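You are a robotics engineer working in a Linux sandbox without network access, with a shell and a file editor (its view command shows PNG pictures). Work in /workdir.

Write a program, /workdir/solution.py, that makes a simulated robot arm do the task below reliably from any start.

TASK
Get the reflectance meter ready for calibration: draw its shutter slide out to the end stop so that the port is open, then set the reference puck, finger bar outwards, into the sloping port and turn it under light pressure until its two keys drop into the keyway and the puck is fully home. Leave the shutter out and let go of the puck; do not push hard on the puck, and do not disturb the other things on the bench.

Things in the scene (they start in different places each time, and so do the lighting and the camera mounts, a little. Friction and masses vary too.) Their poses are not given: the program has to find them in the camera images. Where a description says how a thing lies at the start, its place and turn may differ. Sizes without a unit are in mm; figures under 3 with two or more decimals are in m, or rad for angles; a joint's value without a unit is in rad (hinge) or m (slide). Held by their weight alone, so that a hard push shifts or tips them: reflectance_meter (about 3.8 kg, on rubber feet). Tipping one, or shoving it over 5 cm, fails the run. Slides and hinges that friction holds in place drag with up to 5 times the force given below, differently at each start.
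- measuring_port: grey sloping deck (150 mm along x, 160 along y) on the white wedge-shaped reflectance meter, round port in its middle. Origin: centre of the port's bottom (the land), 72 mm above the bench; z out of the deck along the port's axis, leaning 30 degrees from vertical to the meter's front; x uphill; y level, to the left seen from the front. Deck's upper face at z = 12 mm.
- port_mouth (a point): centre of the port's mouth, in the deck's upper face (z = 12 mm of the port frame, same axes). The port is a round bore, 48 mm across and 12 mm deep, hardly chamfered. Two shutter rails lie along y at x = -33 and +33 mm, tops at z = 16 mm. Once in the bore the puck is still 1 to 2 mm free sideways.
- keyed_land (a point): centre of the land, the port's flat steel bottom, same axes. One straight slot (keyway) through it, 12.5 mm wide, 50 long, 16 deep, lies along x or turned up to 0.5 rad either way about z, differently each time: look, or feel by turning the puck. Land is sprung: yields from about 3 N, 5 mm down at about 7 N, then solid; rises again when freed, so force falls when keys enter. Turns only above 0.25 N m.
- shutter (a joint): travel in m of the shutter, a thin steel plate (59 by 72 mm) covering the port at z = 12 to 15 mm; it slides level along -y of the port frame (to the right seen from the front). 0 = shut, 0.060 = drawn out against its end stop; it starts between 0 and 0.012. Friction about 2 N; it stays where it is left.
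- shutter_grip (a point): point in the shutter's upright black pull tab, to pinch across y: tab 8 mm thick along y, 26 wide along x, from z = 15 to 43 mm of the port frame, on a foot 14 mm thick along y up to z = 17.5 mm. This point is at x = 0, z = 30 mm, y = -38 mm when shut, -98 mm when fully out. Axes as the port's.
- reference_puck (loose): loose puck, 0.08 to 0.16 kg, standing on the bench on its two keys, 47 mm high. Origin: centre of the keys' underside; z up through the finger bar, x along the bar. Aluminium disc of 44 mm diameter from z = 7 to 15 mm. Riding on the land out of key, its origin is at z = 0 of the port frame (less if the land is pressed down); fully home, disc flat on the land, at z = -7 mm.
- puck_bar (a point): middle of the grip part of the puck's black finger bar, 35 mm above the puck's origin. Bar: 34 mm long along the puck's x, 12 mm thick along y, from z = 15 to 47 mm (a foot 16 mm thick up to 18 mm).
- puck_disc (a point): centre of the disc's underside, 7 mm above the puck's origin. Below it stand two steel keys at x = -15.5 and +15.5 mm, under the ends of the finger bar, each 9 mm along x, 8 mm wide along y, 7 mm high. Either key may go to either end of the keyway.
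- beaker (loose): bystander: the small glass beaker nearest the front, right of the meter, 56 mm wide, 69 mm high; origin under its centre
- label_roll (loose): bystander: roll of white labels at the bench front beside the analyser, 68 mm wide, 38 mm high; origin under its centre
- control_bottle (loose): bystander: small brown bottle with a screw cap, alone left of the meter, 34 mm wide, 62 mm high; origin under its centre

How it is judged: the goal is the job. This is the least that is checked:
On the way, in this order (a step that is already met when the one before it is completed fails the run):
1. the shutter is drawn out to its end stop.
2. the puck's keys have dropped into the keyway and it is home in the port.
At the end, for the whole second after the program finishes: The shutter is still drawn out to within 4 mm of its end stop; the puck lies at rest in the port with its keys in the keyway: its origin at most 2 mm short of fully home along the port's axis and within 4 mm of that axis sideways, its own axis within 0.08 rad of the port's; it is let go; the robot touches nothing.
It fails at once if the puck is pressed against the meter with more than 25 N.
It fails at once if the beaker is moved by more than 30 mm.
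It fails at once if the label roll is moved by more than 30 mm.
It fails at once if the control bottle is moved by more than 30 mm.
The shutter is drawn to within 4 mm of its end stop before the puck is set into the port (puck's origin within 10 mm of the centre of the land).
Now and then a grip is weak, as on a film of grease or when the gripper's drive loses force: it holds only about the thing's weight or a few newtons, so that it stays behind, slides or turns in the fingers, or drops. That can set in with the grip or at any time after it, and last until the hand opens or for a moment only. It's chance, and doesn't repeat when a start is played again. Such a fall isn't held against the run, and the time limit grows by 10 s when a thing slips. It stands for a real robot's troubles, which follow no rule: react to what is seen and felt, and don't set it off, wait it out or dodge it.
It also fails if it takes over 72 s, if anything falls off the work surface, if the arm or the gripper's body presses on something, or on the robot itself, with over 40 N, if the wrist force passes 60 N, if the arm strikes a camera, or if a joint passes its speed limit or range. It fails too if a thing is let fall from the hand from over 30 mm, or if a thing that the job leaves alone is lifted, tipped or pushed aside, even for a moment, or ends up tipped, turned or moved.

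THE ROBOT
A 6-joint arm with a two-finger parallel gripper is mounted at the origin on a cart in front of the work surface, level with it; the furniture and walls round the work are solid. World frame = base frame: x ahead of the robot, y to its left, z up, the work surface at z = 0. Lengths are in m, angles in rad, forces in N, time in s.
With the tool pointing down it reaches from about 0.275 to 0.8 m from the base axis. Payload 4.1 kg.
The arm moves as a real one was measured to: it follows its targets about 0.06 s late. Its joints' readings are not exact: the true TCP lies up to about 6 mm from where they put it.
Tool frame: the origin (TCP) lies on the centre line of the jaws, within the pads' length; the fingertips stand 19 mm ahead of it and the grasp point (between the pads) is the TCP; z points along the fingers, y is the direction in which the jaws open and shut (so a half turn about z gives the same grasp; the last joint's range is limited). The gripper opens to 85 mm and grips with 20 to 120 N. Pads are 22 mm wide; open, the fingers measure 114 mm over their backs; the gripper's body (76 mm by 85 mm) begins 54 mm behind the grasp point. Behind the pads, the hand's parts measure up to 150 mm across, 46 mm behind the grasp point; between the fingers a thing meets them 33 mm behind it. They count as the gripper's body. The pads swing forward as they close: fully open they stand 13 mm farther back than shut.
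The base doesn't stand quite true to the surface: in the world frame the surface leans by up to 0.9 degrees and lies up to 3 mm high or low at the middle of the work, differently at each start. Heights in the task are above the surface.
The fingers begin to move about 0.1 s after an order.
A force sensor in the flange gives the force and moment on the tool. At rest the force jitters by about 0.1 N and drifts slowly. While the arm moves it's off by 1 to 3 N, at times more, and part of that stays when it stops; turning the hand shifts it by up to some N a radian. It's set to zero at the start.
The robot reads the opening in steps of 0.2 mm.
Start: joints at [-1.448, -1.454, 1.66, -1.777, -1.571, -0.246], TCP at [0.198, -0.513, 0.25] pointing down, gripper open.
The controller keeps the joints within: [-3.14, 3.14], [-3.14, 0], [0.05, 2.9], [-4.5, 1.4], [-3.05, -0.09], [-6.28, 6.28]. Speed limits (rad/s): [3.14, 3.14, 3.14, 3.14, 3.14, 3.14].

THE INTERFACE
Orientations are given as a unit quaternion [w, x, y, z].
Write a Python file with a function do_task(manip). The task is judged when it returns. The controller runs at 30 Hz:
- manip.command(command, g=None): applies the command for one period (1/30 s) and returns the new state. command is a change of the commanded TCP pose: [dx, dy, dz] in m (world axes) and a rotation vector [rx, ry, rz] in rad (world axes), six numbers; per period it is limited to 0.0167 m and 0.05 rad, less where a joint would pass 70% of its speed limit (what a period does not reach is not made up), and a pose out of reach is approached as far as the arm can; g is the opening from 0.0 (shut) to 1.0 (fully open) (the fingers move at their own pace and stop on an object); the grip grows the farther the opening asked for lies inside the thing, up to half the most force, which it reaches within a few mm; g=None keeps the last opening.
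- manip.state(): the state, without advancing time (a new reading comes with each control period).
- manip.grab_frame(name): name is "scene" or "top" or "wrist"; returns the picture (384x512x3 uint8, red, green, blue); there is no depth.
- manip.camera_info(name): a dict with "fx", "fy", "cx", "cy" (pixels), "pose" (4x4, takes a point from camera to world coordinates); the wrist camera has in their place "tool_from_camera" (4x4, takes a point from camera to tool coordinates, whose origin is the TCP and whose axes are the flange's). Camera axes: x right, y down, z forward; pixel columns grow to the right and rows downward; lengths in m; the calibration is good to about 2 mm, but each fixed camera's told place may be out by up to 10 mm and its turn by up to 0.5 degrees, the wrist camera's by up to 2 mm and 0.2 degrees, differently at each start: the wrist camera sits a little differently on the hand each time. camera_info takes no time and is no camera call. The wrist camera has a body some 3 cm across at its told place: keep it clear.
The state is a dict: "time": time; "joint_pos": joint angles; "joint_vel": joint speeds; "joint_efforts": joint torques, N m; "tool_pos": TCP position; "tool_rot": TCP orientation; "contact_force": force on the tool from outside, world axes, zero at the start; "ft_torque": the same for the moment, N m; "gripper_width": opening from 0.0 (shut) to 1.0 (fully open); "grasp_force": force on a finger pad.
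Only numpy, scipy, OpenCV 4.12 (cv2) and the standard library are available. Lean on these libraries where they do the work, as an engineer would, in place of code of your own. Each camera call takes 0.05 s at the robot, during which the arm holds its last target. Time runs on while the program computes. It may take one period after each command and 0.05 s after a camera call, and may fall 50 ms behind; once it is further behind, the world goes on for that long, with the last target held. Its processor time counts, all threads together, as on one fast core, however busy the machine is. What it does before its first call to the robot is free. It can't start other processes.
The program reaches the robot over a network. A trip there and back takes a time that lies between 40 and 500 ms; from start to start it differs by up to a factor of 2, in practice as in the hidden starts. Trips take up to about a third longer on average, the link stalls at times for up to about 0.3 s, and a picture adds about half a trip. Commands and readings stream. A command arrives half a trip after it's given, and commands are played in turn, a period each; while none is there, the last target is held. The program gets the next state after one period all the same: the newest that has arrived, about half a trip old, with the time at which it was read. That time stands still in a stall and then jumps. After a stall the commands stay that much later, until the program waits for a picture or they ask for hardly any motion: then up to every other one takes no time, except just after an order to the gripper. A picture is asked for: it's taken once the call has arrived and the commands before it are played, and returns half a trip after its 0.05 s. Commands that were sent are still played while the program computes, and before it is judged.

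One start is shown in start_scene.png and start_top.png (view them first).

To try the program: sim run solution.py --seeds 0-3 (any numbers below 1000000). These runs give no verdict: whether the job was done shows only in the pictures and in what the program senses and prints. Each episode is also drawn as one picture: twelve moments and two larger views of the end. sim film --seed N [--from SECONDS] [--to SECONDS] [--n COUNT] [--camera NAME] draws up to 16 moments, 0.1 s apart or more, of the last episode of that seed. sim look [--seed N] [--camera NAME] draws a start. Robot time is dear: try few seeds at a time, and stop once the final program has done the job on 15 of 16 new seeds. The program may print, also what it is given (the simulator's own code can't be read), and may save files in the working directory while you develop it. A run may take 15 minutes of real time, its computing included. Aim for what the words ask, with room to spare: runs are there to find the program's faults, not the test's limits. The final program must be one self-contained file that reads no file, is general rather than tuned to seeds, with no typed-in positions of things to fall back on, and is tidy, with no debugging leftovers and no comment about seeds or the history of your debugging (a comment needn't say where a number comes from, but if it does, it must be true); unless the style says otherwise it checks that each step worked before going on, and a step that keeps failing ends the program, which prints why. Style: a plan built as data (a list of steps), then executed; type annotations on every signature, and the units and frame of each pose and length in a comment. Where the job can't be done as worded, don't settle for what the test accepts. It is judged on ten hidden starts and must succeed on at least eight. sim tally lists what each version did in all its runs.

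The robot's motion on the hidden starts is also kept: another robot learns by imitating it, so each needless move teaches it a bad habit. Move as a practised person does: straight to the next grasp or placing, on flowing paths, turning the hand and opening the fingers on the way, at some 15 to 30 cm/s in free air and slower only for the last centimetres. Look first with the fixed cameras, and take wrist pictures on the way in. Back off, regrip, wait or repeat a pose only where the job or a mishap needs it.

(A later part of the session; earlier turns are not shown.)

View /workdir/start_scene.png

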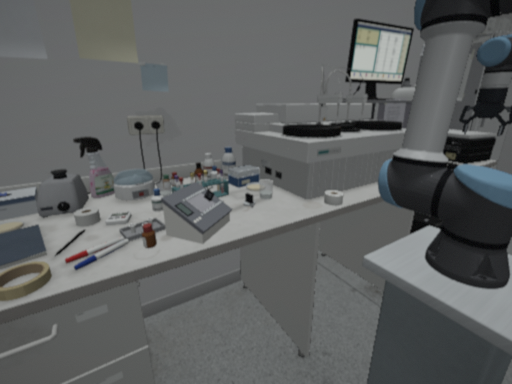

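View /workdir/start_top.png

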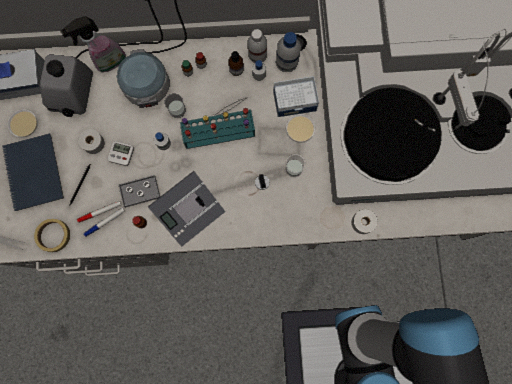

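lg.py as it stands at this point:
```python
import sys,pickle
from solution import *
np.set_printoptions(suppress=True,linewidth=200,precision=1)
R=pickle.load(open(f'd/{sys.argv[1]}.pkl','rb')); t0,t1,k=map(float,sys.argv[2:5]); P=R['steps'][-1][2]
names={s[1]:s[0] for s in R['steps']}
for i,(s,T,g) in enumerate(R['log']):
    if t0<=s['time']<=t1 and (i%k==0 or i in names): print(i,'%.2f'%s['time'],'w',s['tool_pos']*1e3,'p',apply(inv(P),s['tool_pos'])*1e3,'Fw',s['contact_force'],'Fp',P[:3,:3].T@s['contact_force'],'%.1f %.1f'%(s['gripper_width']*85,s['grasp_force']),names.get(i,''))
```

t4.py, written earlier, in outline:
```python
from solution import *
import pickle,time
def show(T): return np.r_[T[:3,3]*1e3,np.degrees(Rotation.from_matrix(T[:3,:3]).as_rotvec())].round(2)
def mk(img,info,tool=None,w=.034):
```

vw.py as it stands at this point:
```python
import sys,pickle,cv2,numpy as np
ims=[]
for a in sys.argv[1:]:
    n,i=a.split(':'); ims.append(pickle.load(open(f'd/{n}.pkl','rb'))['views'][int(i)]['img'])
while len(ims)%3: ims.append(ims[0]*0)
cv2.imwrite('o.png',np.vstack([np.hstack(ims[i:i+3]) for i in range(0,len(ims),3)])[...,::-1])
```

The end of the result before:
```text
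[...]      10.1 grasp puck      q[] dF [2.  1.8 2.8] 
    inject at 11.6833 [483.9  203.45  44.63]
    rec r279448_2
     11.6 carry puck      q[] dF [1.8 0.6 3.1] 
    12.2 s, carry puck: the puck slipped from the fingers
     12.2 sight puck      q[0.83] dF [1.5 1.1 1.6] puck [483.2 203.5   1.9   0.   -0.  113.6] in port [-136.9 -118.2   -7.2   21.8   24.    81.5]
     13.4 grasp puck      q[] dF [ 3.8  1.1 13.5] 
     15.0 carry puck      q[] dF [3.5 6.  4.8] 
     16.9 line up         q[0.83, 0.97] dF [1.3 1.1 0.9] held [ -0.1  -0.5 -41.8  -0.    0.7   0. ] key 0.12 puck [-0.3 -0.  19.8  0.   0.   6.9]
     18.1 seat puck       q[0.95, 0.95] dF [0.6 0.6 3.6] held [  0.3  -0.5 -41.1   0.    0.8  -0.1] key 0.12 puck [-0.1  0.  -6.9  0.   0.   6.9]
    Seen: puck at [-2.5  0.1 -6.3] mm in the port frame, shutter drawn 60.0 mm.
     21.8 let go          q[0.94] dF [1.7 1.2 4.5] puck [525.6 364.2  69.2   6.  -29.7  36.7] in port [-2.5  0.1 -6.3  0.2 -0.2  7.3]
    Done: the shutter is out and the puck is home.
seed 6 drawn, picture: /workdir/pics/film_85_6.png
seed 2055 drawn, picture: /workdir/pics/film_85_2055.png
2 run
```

```bash
cd /workdir && python lg.py r279448_2 14.4 15.4 1; python -m pyflakes solution.py 2>&1 | head; grep -niE 'seed|debug' solution.py
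```

```text
394 14.43 w [483.2 203.5  58.9] p [-109.8 -117.6   42.3] Fw [-3.9 -6.9  0.5] Fp [-5.7 -4.   3.8] 30.0 0.0 
395 14.47 w [483.2 203.5  55.7] p [-111.4 -117.6   39.5] Fw [-2.9 -7.1  0.1] Fp [-5.2 -4.6  3.1] 30.0 0.0 
396 14.49 w [483.2 203.5  53.8] p [-112.4 -117.6   37.9] Fw [-2.7 -7.   0.7] Fp [-4.7 -4.7  3.5] 30.0 0.0 
397 14.53 w [483.2 203.5  51.6] p [-113.5 -117.6   35.9] Fw [-3.2 -7.   0.5] Fp [-5.2 -4.5  3.5] 30.0 0.0 
398 14.57 w [483.2 203.4  49.1] p [-114.7 -117.6   33.8] Fw [-2.8 -7.2  0.1] Fp [-5.2 -4.8  3.1] 30.0 0.0 
399 14.59 w [483.2 203.5  48. ] p [-115.2 -117.6   32.8] Fw [-2.8 -6.8  0.3] Fp [-4.9 -4.5  3.1] 30.0 0.0 
400 14.62 w [483.2 203.5  46.7] p [-115.9 -117.6   31.7] Fw [-3.1 -7.  -0.5] Fp [-5.6 -4.5  2.6] 30.0 0.0 
401 14.66 w [483.1 203.5  45.8] p [-116.4 -117.6   31. ] Fw [-3.  -7.6 -0. ] Fp [-5.6 -5.   3.1] 30.0 0.0 
402 14.70 w [483.2 203.5  45.2] p [-116.7 -117.6   30.4] Fw [-2.6 -7.4  0.4] Fp [-5.  -5.1  3.3] 30.0 0.0 
403 14.73 w [483.2 203.4  44.9] p [-116.8 -117.6   30.2] Fw [-2.9 -7.2  0.5] Fp [-5.1 -4.8  3.5] 30.0 0.0 
404 14.77 w [483.2 203.5  44.8] p [-116.8 -117.5   30.1] Fw [-2.8 -7.   0.5] Fp [-5.  -4.7  3.4] 30.0 0.0 
405 14.80 w [483.2 203.5  44.9] p [-116.8 -117.5   30.1] Fw [-2.9 -7.2  0.5] Fp [-5.1 -4.7  3.4] 30.0 0.0 
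406 14.83 w [483.2 203.5  44.9] p [-116.7 -117.6   30.1] Fw [-2.8 -7.4  0.4] Fp [-5.1 -5.   3.4] 30.0 0.0 
407 14.87 w [483.2 203.5  44.9] p [-116.7 -117.6   30.1] Fw [-2.8 -7.2  0.6] Fp [-5.  -4.8  3.6] 30.0 0.0 
408 14.90 w [483.2 203.5  44.9] p [-116.7 -117.5   30.1] Fw [-3.1 -6.8  0.7] Fp [-5.  -4.4  3.6] 28.6 0.0 
409 14.93 w [483.3 203.5  44.9] p [-116.7 -117.6   30.2] Fw [-2.9 -7.2  0.5] Fp [-5.1 -4.8  3.4] 24.2 0.0 
410 14.97 w [483.2 203.5  44.9] p [-116.7 -117.6   30.2] Fw [-2.8 -7.2  0.4] Fp [-5.1 -4.8  3.4] 19.3 0.0 
411 14.99 w [483.2 203.5  44.9] p [-116.7 -117.6   30.1] Fw [-2.9 -7.   0.5] Fp [-5.  -4.6  3.4] 15.6 0.0 
412 15.03 w [483.3 203.5  45. ] p [-116.7 -117.6   30.2] Fw [-6.1 -7.9 13.3] Fp [-1.5 -3.8 16.1] 10.9 50.0 
413 15.07 w [483.4 203.5  45.1] p [-116.5 -117.6   30.2] Fw [-3.1 -7.2  2.2] Fp [-4.4 -4.6  5. ] 10.9 59.8 carry puck
414 15.10 w [483.4 203.5  45.1] p [-116.5 -117.6   30.2] Fw [-3.  -7.1  2.4] Fp [-4.2 -4.6  5.1] 10.9 59.9 
415 15.12 w [483.4 203.5  45.1] p [-116.5 -117.6   30.2] Fw [-2.9 -7.   2.4] Fp [-4.  -4.6  5.1] 10.9 59.9 
416 15.17 w [483.4 203.5  45.1] p [-116.6 -117.6   30.2] Fw [-2.9 -7.3  2.1] Fp [-4.3 -4.8  4.9] 10.9 59.9 
417 15.20 w [483.4 203.5  45.1] p [-116.5 -117.6   30.2] Fw [-2.5 -6.9  1.6] Fp [-4.1 -4.7  4.1] 10.9 59.8 
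418 15.23 w [483.3 203.5  45.2] p [-116.6 -117.6   30.3] Fw [-2.7 -7.3 -0.5] Fp [-5.4 -5.   2.5] 10.9 59.5 
419 15.26 w [483.2 203.5  45.3] p [-116.6 -117.5   30.5] Fw [-2.7 -7.1 -1.3] Fp [-5.8 -4.8  1.8] 10.9 59.5 
420 15.30 w [483.1 203.4  46.2] p [-116.2 -117.5   31.3] Fw [-3.  -7.3 -1.5] Fp [-6.2 -4.8  1.7] 10.9 59.5 
421 15.33 w [483.  203.4  47.6] p [-115.6 -117.5   32.6] Fw [-3.1 -7.4 -1.8] Fp [-6.5 -4.8  1.6] 10.9 59.5 
422 15.37 w [482.9 203.4  49.9] p [-114.5 -117.5   34.6] Fw [-2.7 -6.8 -1.9] Fp [-5.9 -4.5  1.2] 10.9 59.5 
423 15.40 w [482.9 203.4  53.3] p [-112.9 -117.5   37.6] Fw [-2.4 -6.4 -2.7] Fp [-6.  -4.3  0.3] 10.9 59.5
```

```bash
cd /workdir && md5sum solution.py && sim run solution.py --seeds 200-203
```

```text
20ae658f4bc8dd7ae88f7ffadd8ad03e  solution.py
seed 200: ran (20.83 s, 0.15 s of it while the program computed)
  peaks (forces smoothed over 0.04 s; joint_speed as a share of its limit): {'wrist_N': 17.42, 'joint_speed': 0.52}
  printed:
    Seen: puck at [-2.3 -0.  -5.7] mm in the port frame, shutter drawn 60.5 mm.
    Done: the shutter is out and the puck is home.
seed 201: ran (20.83 s, 0.5 s of it while the program computed)
  peaks (forces smoothed over 0.04 s; joint_speed as a share of its limit): {'wrist_N': 14.73, 'joint_speed': 0.62}
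  printed:
    Seen: puck at [-2.4  0.1 -6. ] mm in the port frame, shutter drawn 60.0 mm.
    Done: the shutter is out and the puck is home.
seed 202: ran (20.21 s, 0.15 s of it while the program computed)
  peaks (forces smoothed over 0.04 s; joint_speed as a share of its limit): {'wrist_N': 14.58, 'joint_speed': 0.38}
  printed:
    Seen: puck at [-2.  -0.6 -5.9] mm in the port frame, shutter drawn 60.0 mm.
    Done: the shutter is out and the puck is home.
seed 203: ran (19.91 s, 0.15 s of it while the program computed)
  peaks (forces smoothed over 0.04 s; joint_speed as a share of its limit): {'wrist_N': 15.93, 'joint_speed': 0.58}
  printed:
    Seen: puck at [-2.2 -0.1 -6.3] mm in the port frame, shutter drawn 59.5 mm.
    Done: the shutter is out and the puck is home.
seed 200 drawn, picture: /workdir/pics/film_89_200.png
seed 201 drawn, picture: /workdir/pics/film_89_201.png
seed 202 drawn, picture: /workdir/pics/film_89_202.png
seed 203 drawn, picture: /workdir/pics/film_89_203.png
4 run
```

View /workdir/pics/film_89_200.png

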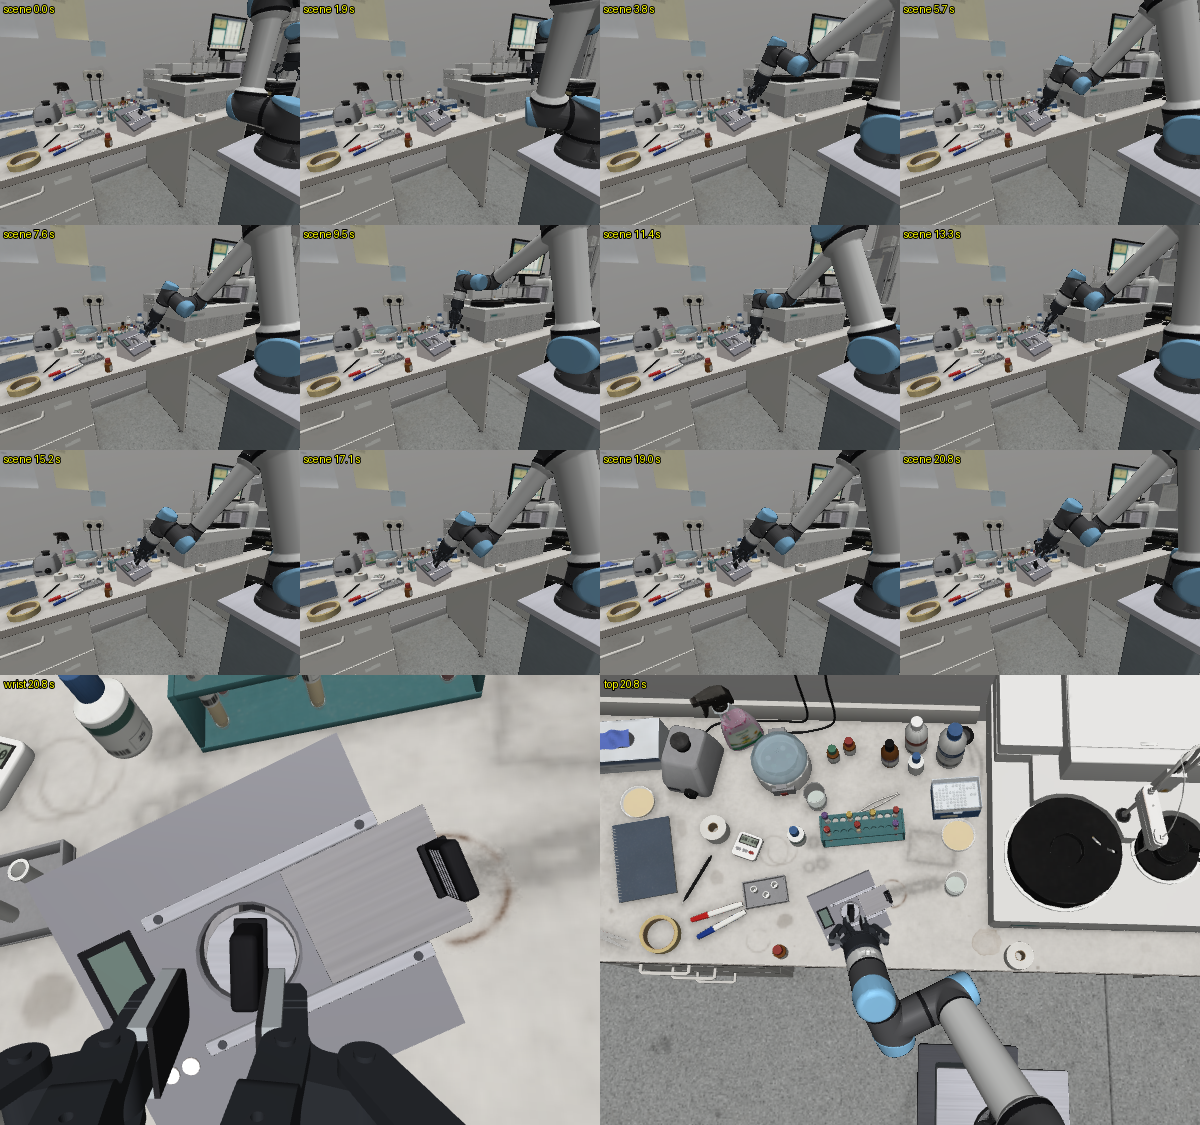

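```bash
cd /workdir && sim run solution.py --seeds 204-207 | grep -v printed
```

```text
seed 204: ran (22.52 s, 0.22 s of it while the program computed)
  peaks (forces smoothed over 0.04 s; joint_speed as a share of its limit): {'wrist_N': 17.22, 'joint_speed': 0.46}
    Seen: puck at [-1.9 -0.6 -6.4] mm in the port frame, shutter drawn 59.5 mm.
    Done: the shutter is out and the puck is home.
seed 205: stopped at 72.00 s: out of time (72.0 s, 2.25 s of it while the program computed)
  peaks (forces smoothed over 0.04 s; joint_speed as a share of its limit): {'wrist_N': 17.09, 'joint_speed': 0.53}
    16.7 s, line up: the shutter is not out
    24.1 s, put puck down: the shutter has to be drawn again
    33.6 s, sight puck: no puck with its bar upwards shows in the wrist picture
    44.6 s, line up: the shutter is not out
    51.3 s, put puck down: the shutter has to be drawn again
    60.8 s, sight puck: no puck with its bar upwards shows in the wrist picture
seed 206: ran (20.33 s, 0.4 s of it while the program computed)
  peaks (forces smoothed over 0.04 s; joint_speed as a share of its limit): {'wrist_N': 12.86, 'joint_speed': 0.48}
    Seen: puck at [-1.8 -0.6 -4.2] mm in the port frame, shutter drawn 60.0 mm.
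    Done: the shutter is out and the puck is home.
seed 207: ran (21.63 s, 0.15 s of it while the program computed)
  peaks (forces smoothed over 0.04 s; joint_speed as a share of its limit): {'wrist_N': 13.37, 'joint_speed': 0.37}
    Seen: puck at [-1.9 -0.5 -6.3] mm in the port frame, shutter drawn 60.0 mm.
    Done: the shutter is out and the puck is home.
seed 204 drawn, picture: /workdir/pics/film_93_204.png
seed 205 drawn, picture: /workdir/pics/film_93_205.png
seed 206 drawn, picture: /workdir/pics/film_93_206.png
seed 207 drawn, picture: /workdir/pics/film_93_207.png
4 run
```

View /workdir/pics/film_93_205.png

View /workdir/pics/film_93_206.png

```bash
cd /workdir && sim film --seed 205 --from 4 --to 19 --n 16 --camera wrist
```

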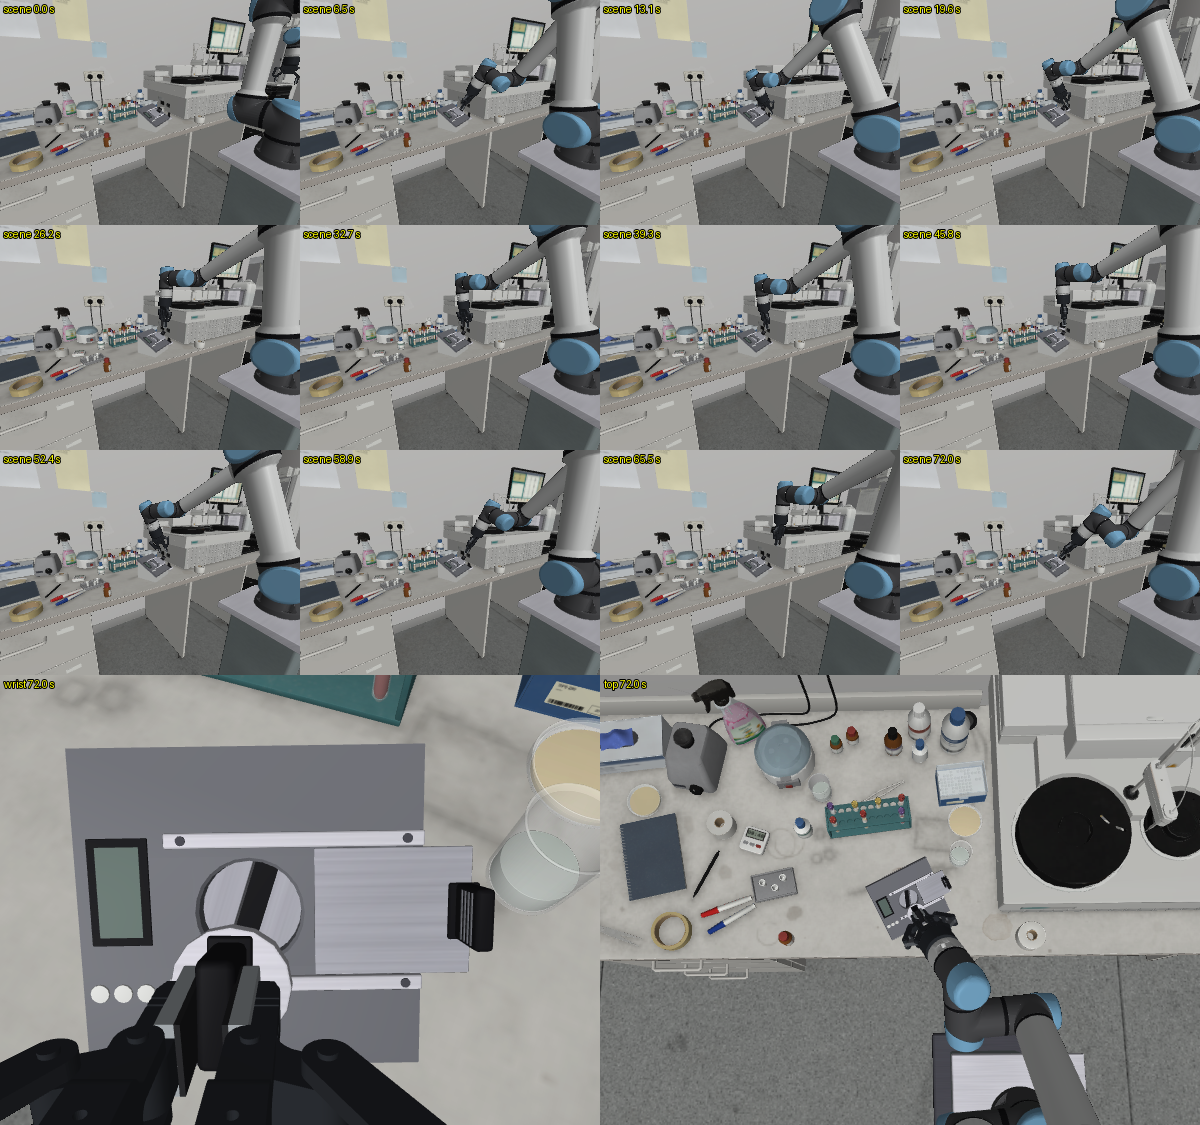

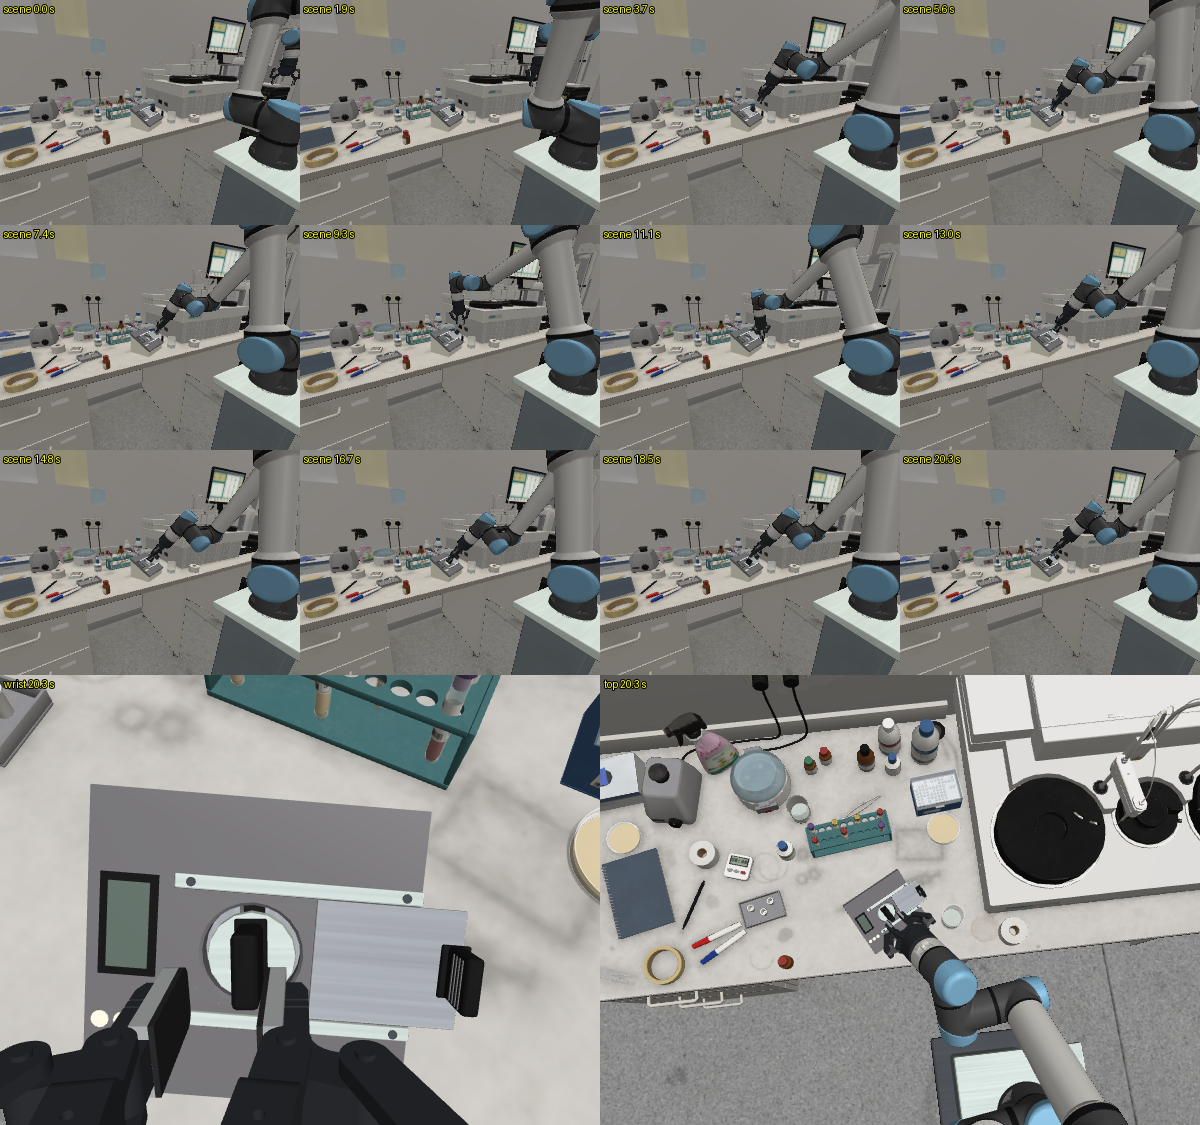

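```text
picture: /workdir/pics/part_4_205.png
```

View /workdir/pics/part_4_205.png

```bash
cd /workdir && cat solution.py wrap.txt > dev.py && cat >> dev.py <<'E'
_n=[0]
_pp=[s for s in PLAN if s.name=='search for puck'][0]
PLAN=[Step(s.name,s.action,s.then,1) if s.name=='sight puck' else s for s in PLAN]
E
sim run dev.py --seeds 205,206 | cut -c1-200
```

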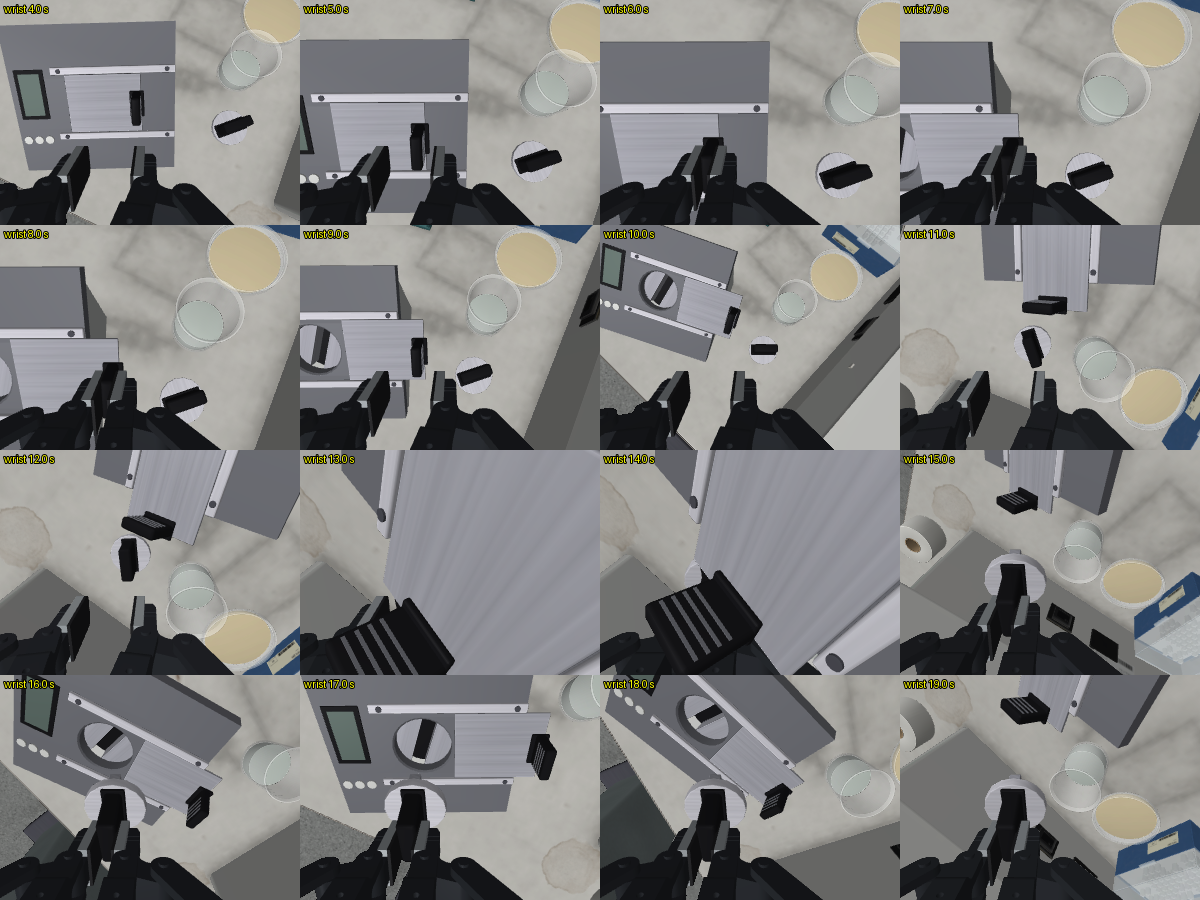

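```text
seed 205: ran (35.43 s, 0.86 s of it while the program computed)
  peaks (forces smoothed over 0.04 s; joint_speed as a share of its limit): {'wrist_N': 19.52, 'joint_speed': 0.53}
  printed:
      0.0 survey          q[0.93] dF [0. 0. 0.] 
      0.2 swing to meter  q[] dF [3.7 5.  2.2] 
      3.9 sight shutter   q[0.99] dF [0. 0. 0.] 
      4.4 draw shutter    q[] dF [ 3.8 16.1  5.6] 
      8.2 sight puck      q[0.9] dF [2.  1.7 1.8] puck [563.3 115.5   0.2   0.   -0.1 135. ] in port [ -62.1 -154.2  -49.7   28.7   19.8  105.8]
     11.5 grasp puck      q[] dF [18.1  9.4  9.6] 
     13.6 carry puck      q[] dF [4.9 5.1 2.7] 
    rec r251822_0
     16.5 line up         q[0.84, 1.0] dF [0. 0. 0.] held [ 17.5   0.7 -47.   -0.1 -20.   -0. ] key 0.00 puck [-19.4   2.3  51.2  -0.2   0.2   0. ]
    16.7 s, line up: the shutter is not out
     16.7 put puck down   q[] dF [ 9.6  2.6 17.9] 
    24.1 s, put puck down: the shutter has to be drawn again
     24.1 return to deck  q[] dF [13.3 15.5 20.7] 
     27.1 sight shutter   q[1.0] dF [0. 0. 0.] 
     27.4 draw shutter    q[] dF [ 2.3 17.1  6. ] 
     31.0 sight puck      q[0.2, 0.28, 0.23, 0.12, 0.07, 0.09] dF [2.2 2.1 1.6] puck [563.2 116.1   0.    0.    0.  135. ] in port [ -63.9 -153.5  -49.2   28.9   20.1  105.1]
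    33.7 s, sight puck: no puck with its bar upwards shows in the wrist picture
    Giving up: 'sight puck' failed 1 times.
seed 206: ran (20.12 s, 0.28 s of it while the program computed)
  peaks (forces smoothed over 0.04 s; joint_speed as a share of its limit): {'wrist_N': 12.85, 'joint_speed': 0.48}
  printed:
      0.0 survey          q[1.0] dF [0. 0. 0.] 
      0.1 swing to meter  q[] dF [2.1 2.3 2.3] 
      3.9 sight shutter   q[0.99] dF [0. 0. 0.] 
      4.0 draw shutter    q[] dF [ 6.5 11.8 10.2] 
      7.5 sight puck      q[0.82] dF [1.8 1.3 1.7] puck [590.1 128.   -1.3  -0.1  -0.  149.4] in port [ -51.7 -177.4  -53.5   31.9   17.5  116.7]
      9.4 grasp puck      q[] dF [1.4 1.  0.9] 
     11.0 carry puck      q[] dF [2.7 2.4 2.2] 
     13.2 line up         q[0.89, 1.0] dF [0.6 0.6 1.1] held [ -7.6   0.2 -45.4   0.   10.6   0. ] key 0.10 puck [-0.2  0.  19.1  0.   0.   5.7]
     14.2 seat puck       q[0.91, 0.96] dF [0.9 0.6 3.7] held [ -7.6   0.2 -45.3   0.   10.7   0.1] key 0.10 puck [-0.1  0.  -7.  -0.   0.   5.7]
    Seen: puck at [-2.1 -0.1 -5.8] mm in the port frame, shutter drawn 60.0 mm.
     17.5 let go          q[0.82] dF [2.  0.6 5. ] puck [520.4 292.5  63.1   5.2 -30.6  34.2] in port [-2.1 -0.1 -5.8 -0.3 -0.1  5.7]
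    Done: the shutter is out and the puck is home.
    rec r255480_0
seed 205 drawn, picture: /workdir/pics/film_95_205.png
seed 206 drawn, picture: /workdir/pics/film_95_206.png
2 run
```

```bash
cd /workdir && python lg.py r251822_0 12.6 14.4 1 | cut -c1-120; python - <<'E'
import pickle
from t4 import *
R=pickle.load(open('d/r251822_0.pkl','rb'))
for i,d in enumerate(R['views'][1:],1):
    v=View(d['img'],d['lens'],d['cam'],np.zeros((384,512),np.uint8)).without(d['tool'],fingers(d['w']))
    P,q=refine_port(v,R['steps'][3][2],.003); print(i,d['t'],round(q,2),(TAB_SHUT_Y-find_tab(v,P))*1e3)
class A: pass
a=A(); j=Job(a); d=R['views'][0]; a.look=lambda n:View(d['img'],d['lens'],d['cam'],np.zeros((384,512),np.uint8)); survey(j)
sh=pose((R['steps'][3][2]-j.port)[:3,3]*(1,1,0)); j.analyser=sh@j.analyser; j.beaker=sh@j.beaker if j.beaker is not None else None
j.port=R['steps'][4][2]; j.puck=R['steps'][4][4]; a.target=R['views'][2]['tool']; g=choose_grasp(j)
print('clear',grasp_clearance(j,g), show(inv(j.port)@g.tool), show(g.puck), show(j.analyser))
for nm,b in zip(('housing','links','cam'),HAND_BODY): print(nm,gap_to_meter(apply(inv(j.port)@g.tool,fill([b]))))
for b in fingers(.03): print(gap_to_meter(apply(inv(j.port)@g.tool,fill([b]))))
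print((apply(inv(g.tool)@j.port,DRAWN_SHUTTER[1])*1e3).round()); print((apply(inv(g.tool)@j.port,DRAWN_SHUTTER[0])*1e3).round())
E
python vw.py r251822_0:2 r251822_0:3 r251822_0:4 r251822_0:5; sim film --seed 205 --from 12.6 --to 14.1 --n 12 --camera scene
```

View /workdir/o.png

```text
342 12.62 w [576.5 128.8  89. ] p [  -3.8 -149.    18.8] Fw [-2.1  1.6  0.1] Fp [-0.9  2.4  0.7] 30.0 0.0 
343 12.66 w [575.3 127.5  84.4] p [  -7.5 -149.6   15.6] Fw [-2.1  2.   0.7] Fp [-0.4  2.7  1.1] 30.0 0.0 
344 12.69 w [574.2 126.4  80. ] p [ -11.1 -150.1   12.6] Fw [-2.6  2.  -0.1] Fp [-1.3  2.9  0.6] 30.0 0.0 
345 12.72 w [573.2 125.3  76. ] p [ -14.3 -150.5    9.8] Fw [-3.3  1.8  0.3] Fp [-1.7  3.1  1.3] 30.0 0.0 
346 12.76 w [572.3 124.4  72.5] p [ -17.1 -150.8    7.5] Fw [-2.5  1.9 -0.3] Fp [-1.3  2.8  0.5] 30.0 0.0 
347 12.79 w [571.5 123.7  69.5] p [ -19.5 -151.1    5.4] Fw [-1.9  0.9  0.2] Fp [-1.   1.6  0.9] 30.0 0.0 
348 12.82 w [570.8 123.   66.9] p [ -21.6 -151.4    3.5] Fw [-1.9  0.7 -1. ] Fp [-1.7  1.5 -0.2] 30.0 0.0 
349 12.86 w [570.2 122.4  64.6] p [ -23.5 -151.6    2. ] Fw [-2.6  1.6 -0.3] Fp [-1.5  2.6  0.6] 30.0 0.0 
350 12.89 w [569.7 121.8  62.3] p [ -25.2 -151.9    0.4] Fw [-2.1  0.9 -0. ] Fp [-1.3  1.8  0.7] 30.0 0.0 
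351 12.93 w [569.  121.1  59.3] p [ -27.6 -152.2   -1.7] Fw [-2.   0.8  0.4] Fp [-1.   1.6  1.1] 30.0 0.0 
352 12.97 w [568.4 120.4  56.9] p [ -29.6 -152.5   -3.4] Fw [-2.2  1.7  0.4] Fp [-0.9  2.5  1. ] 30.0 0.0 
353 12.99 w [568.  120.   55.1] p [ -30.9 -152.7   -4.6] Fw [4.9 2.5 6.4] Fp [ 8.  -0.1  2.8] 30.0 0.0 
354 13.03 w [568.1 119.4  53.4] p [ -31.9 -153.3   -6. ] Fw [11.4  3.2 13.4] Fp [16.8 -2.4  5.6] 30.0 0.0 
355 13.07 w [567.9 118.6  51.5] p [ -33.3 -153.8   -7.5] Fw [ 8.  -4.   4.1] Fp [ 6.6 -7.2  0.8] 30.0 0.0 
356 13.09 w [567.4 118.1  49.9] p [ -34.8 -154.1   -8.4] Fw [ 7.1 -5.2  2.8] Fp [ 4.8 -7.8  0.4] 30.0 0.0 
357 13.12 w [566.7 117.5  48.2] p [ -36.4 -154.2   -9.5] Fw [ 5.5 -5.5  2.3] Fp [ 3.2 -7.4  0.7] 30.0 0.0 
358 13.17 w [566.3 117.1  46.7] p [ -37.6 -154.4  -10.5] Fw [ 5.9 -5.1  3.8] Fp [ 4.4 -7.3  1.8] 30.0 0.0 
359 13.19 w [566.2 117.   46.3] p [ -37.9 -154.5  -10.8] Fw [ 6.2 -5.   4.5] Fp [ 5.1 -7.3  2.2] 30.0 0.0 
360 13.22 w [566.1 116.9  45.9] p [ -38.3 -154.5  -11.1] Fw [ 6.1 -5.1  5. ] Fp [ 5.2 -7.4  2.6] 30.0 0.0 
361 13.27 w [566.1 116.8  45.6] p [ -38.4 -154.6  -11.3] Fw [ 5.8 -4.9  4.8] Fp [ 5.  -7.   2.6] 30.0 0.0 
362 13.29 w [566.1 116.8  45.6] p [ -38.4 -154.6  -11.3] Fw [ 5.7 -5.   4.4] Fp [ 4.6 -7.1  2.4] 30.0 0.0 
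363 13.32 w [566.1 116.8  45.6] p [ -38.5 -154.6  -11.3] Fw [ 6.  -4.7  4.2] Fp [ 4.9 -6.9  1.9] 30.0 0.0 
364 13.37 w [566.1 116.8  45.6] p [ -38.5 -154.6  -11.3] Fw [ 5.9 -4.7  4. ] Fp [ 4.7 -6.9  1.8] 30.0 0.0 
365 13.38 w [566.1 116.8  45.6] p [ -38.5 -154.6  -11.3] Fw [ 6.  -4.6  3.9] Fp [ 4.7 -6.9  1.6] 30.0 0.0 
366 13.43 w [566.  116.8  45.6] p [ -38.5 -154.6  -11.2] Fw [ 5.9 -4.7  1.9] Fp [ 3.6 -6.8 -0. ] 28.6 0.0 
367 13.47 w [565.9 116.8  46. ] p [ -38.4 -154.5  -10.8] Fw [ 5.8 -4.7 -0.5] Fp [ 2.3 -6.8 -2. ] 22.9 0.6 
368 13.50 w [565.8 116.8  46.6] p [ -38.2 -154.5  -10.3] Fw [ 3.2 -1.5  4.1] Fp [ 3.9 -2.8  2.4] 18.0 6.9 
369 13.53 w [565.9 116.9  47.3] p [ -37.7 -154.5   -9.8] Fw [ 1.1  3.3 14. ] Fp [ 9.2  2.4 10.9] 14.6 27.2 
370 13.57 w [566.  117.1  48.6] p [ -36.9 -154.3   -8.8] Fw [ 0.2 -0.5  1.7] Fp [ 0.8 -0.6  1.5] 10.4 62.8 
371 13.59 w [565.8 117.2  48.7] p [ -36.9 -154.2   -8.6] Fw [ 1.4 -1.   1.2] Fp [ 1.3 -1.6  0.6] 10.4 62.6 carry puck
372 13.63 w [565.7 117.1  48.8] p [ -37.  -154.1   -8.5] Fw [ 1.7 -1.2  1.7] Fp [ 1.7 -1.8  0.9] 10.4 62.7 
373 13.67 w [565.7 117.1  48.7] p [ -37.  -154.2   -8.5] Fw [ 1.7 -1.1  2. ] Fp [ 1.9 -1.7  1.2] 10.4 62.7 
374 13.68 w [565.7 117.2  48.7] p [ -37.  -154.1   -8.5] Fw [ 1.7 -0.8  2.3] Fp [ 2.1 -1.5  1.4] 10.4 62.7 
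375 13.72 w [565.7 117.1  48.7] p [ -37.  -154.1   -8.5] Fw [ 1.7 -0.7  2.4] Fp [ 2.2 -1.4  1.5] 10.4 62.7 
376 13.76 w [565.7 117.2  48.7] p [ -37.  -154.1   -8.5] Fw [ 1.8 -1.   2.1] Fp [ 2.1 -1.7  1.2] 10.4 62.7 
377 13.79 w [565.7 117.2  48.8] p [ -37.  -154.1   -8.4] Fw [ 1.8 -1.4  0.6] Fp [ 1.1 -2.1  0. ] 10.4 62.6 
378 13.82 w [565.6 117.3  49. ] p [ -36.9 -154.    -8.3] Fw [ 0.8 -2.1 -1.8] Fp [-1.1 -2.2 -1.5] 10.4 62.4 
379 13.86 w [565.7 117.5  49.6] p [ -36.5 -153.8   -7.8] Fw [-0.5 -1.2 -2. ] Fp [-1.9 -0.9 -1.3] 10.4 62.4 
380 13.89 w [565.8 117.9  50.8] p [ -35.6 -153.6   -6.9] Fw [-2.7  0.3 -2.1] Fp [-3.   1.5 -0.7] 10.4 62.5 
381 13.93 w [566.3 118.5  52.9] p [ -33.9 -153.2   -5.5] Fw [-3.  -0.1 -2.2] Fp [-3.4  1.3 -0.6] 10.4 62.5 
382 13.96 w [567.  119.3  56. ] p [ -31.5 -152.8   -3.3] Fw [-3.2  0.1 -2. ] Fp [-3.4  1.6 -0.3] 10.4 62.5 
383 13.99 w [568.  120.4  60. ] p [ -28.2 -152.4   -0.5] Fw [-3.3  0.2 -2.3] Fp [-3.6  1.7 -0.5] 10.4 62.5 
384 14.03 w [569.3 121.7  65. ] p [ -24.2 -151.9    2.9] Fw [-2.1  0.1 -2.7] Fp [-2.9  1.1 -1.4] 10.4 62.5 
385 14.06 w [570.8 123.1  70.6] p [ -19.7 -151.3    6.7] Fw [-1.8  0.  -2.1] Fp [-2.4  0.9 -1. ] 10.4 62.5 
386 14.10 w [572.8 125.   78.1] p [ -13.6 -150.6   11.9] Fw [-1.1  0.4 -1.8] Fp [-1.6  0.9 -1.2] 10.4 62.5 
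387 14.12 w [574.1 126.3  82.9] p [  -9.8 -150.1   15.2] Fw [-1.8  0.8 -2.1] Fp [-2.1  1.5 -1.2] 10.4 62.5 
388 14.16 w [575.7 127.9  89.2] p [  -4.7 -149.5   19.5] Fw [-2.4  0.8 -2.2] Fp [-2.6  1.8 -1. ] 10.4 62.5 
389 14.19 w [577.4 129.5  95.5] p [   0.4 -148.8   23.9] Fw [-2.7  1.1 -2.1] Fp [-2.6  2.2 -0.9] 10.4 62.5 
390 14.22 w [579.  131.1 101.8] p [   5.5 -148.2   28.2] Fw [-3.   1.3 -1.8] Fp [-2.7  2.5 -0.5] 10.4 62.5 
391 14.26 w [580.6 132.7 108.1] p [  10.5 -147.6   32.6] Fw [-2.9  2.2 -1.3] Fp [-2.   3.3 -0.3] 10.4 62.5 
392 14.30 w [582.6 134.7 116. ] p [  16.9 -146.8   38. ] Fw [-2.4  1.1 -0.3] Fp [-1.5  2.1  0.6] 10.4 62.5 
393 14.33 w [584.2 136.3 122.3] p [  21.9 -146.1   42.3] Fw [-2.3  1.2 -1.5] Fp [-2.1  2.1 -0.5] 10.4 62.5 
394 14.36 w [585.4 137.5 127. ] p [  25.6 -145.6   45.6] Fw [-3.  1. -2.] Fp [-2.9  2.3 -0.6] 10.4 62.5 
395 14.39 w [587.1 139.1 133.2] p [  30.7 -145.    49.9] Fw [-2.9  2.  -1.6] Fp [-2.2  3.1 -0.5] 10.4 62.5 
1 4.3583 0.98 5.500000000000005
2 11.4833 0.57 57.5
3 16.725 0.83 56.0
4 27.3917 0.98 56.5
5 33.6583 0.44 59.00000000000001
clear -0.002033154367975888 [ -37.54 -153.78  -12.38  -75.01 -128.21   59.59] [554.87 107.01   4.41   9.75  23.36 133.33] [621.46 -88.37   0.     0.     0.     0.  ]
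housing -0.0011516894072351874
links -0.0016639625542756165
cam 0.006993415959544819
0.024128855087891168
0.011857390659990578
0.041747494959578545
0.03799450903641963
0.03852736502581823
0.0357646486574877
[[ 28.  12. -52.]
 [ 26. -11. -73.]
 [ 39.  16. -58.]
 [ 37.  -7. -78.]
 [ 14.  27. -68.]
 [ 12.   4. -89.]
 [ 26.  32. -74.]
 [ 24.   9. -94.]]
[[  38.    2.  -42.]
 [  38.   -0.  -44.]
 [ 100.   24.  -73.]
 [ 100.   22.  -75.]
 [   7.   38.  -79.]
 [   7.   36.  -81.]
 [  70.   60. -110.]
 [  69.   58. -112.]]
picture: /workdir/pics/part_5_205.png
```

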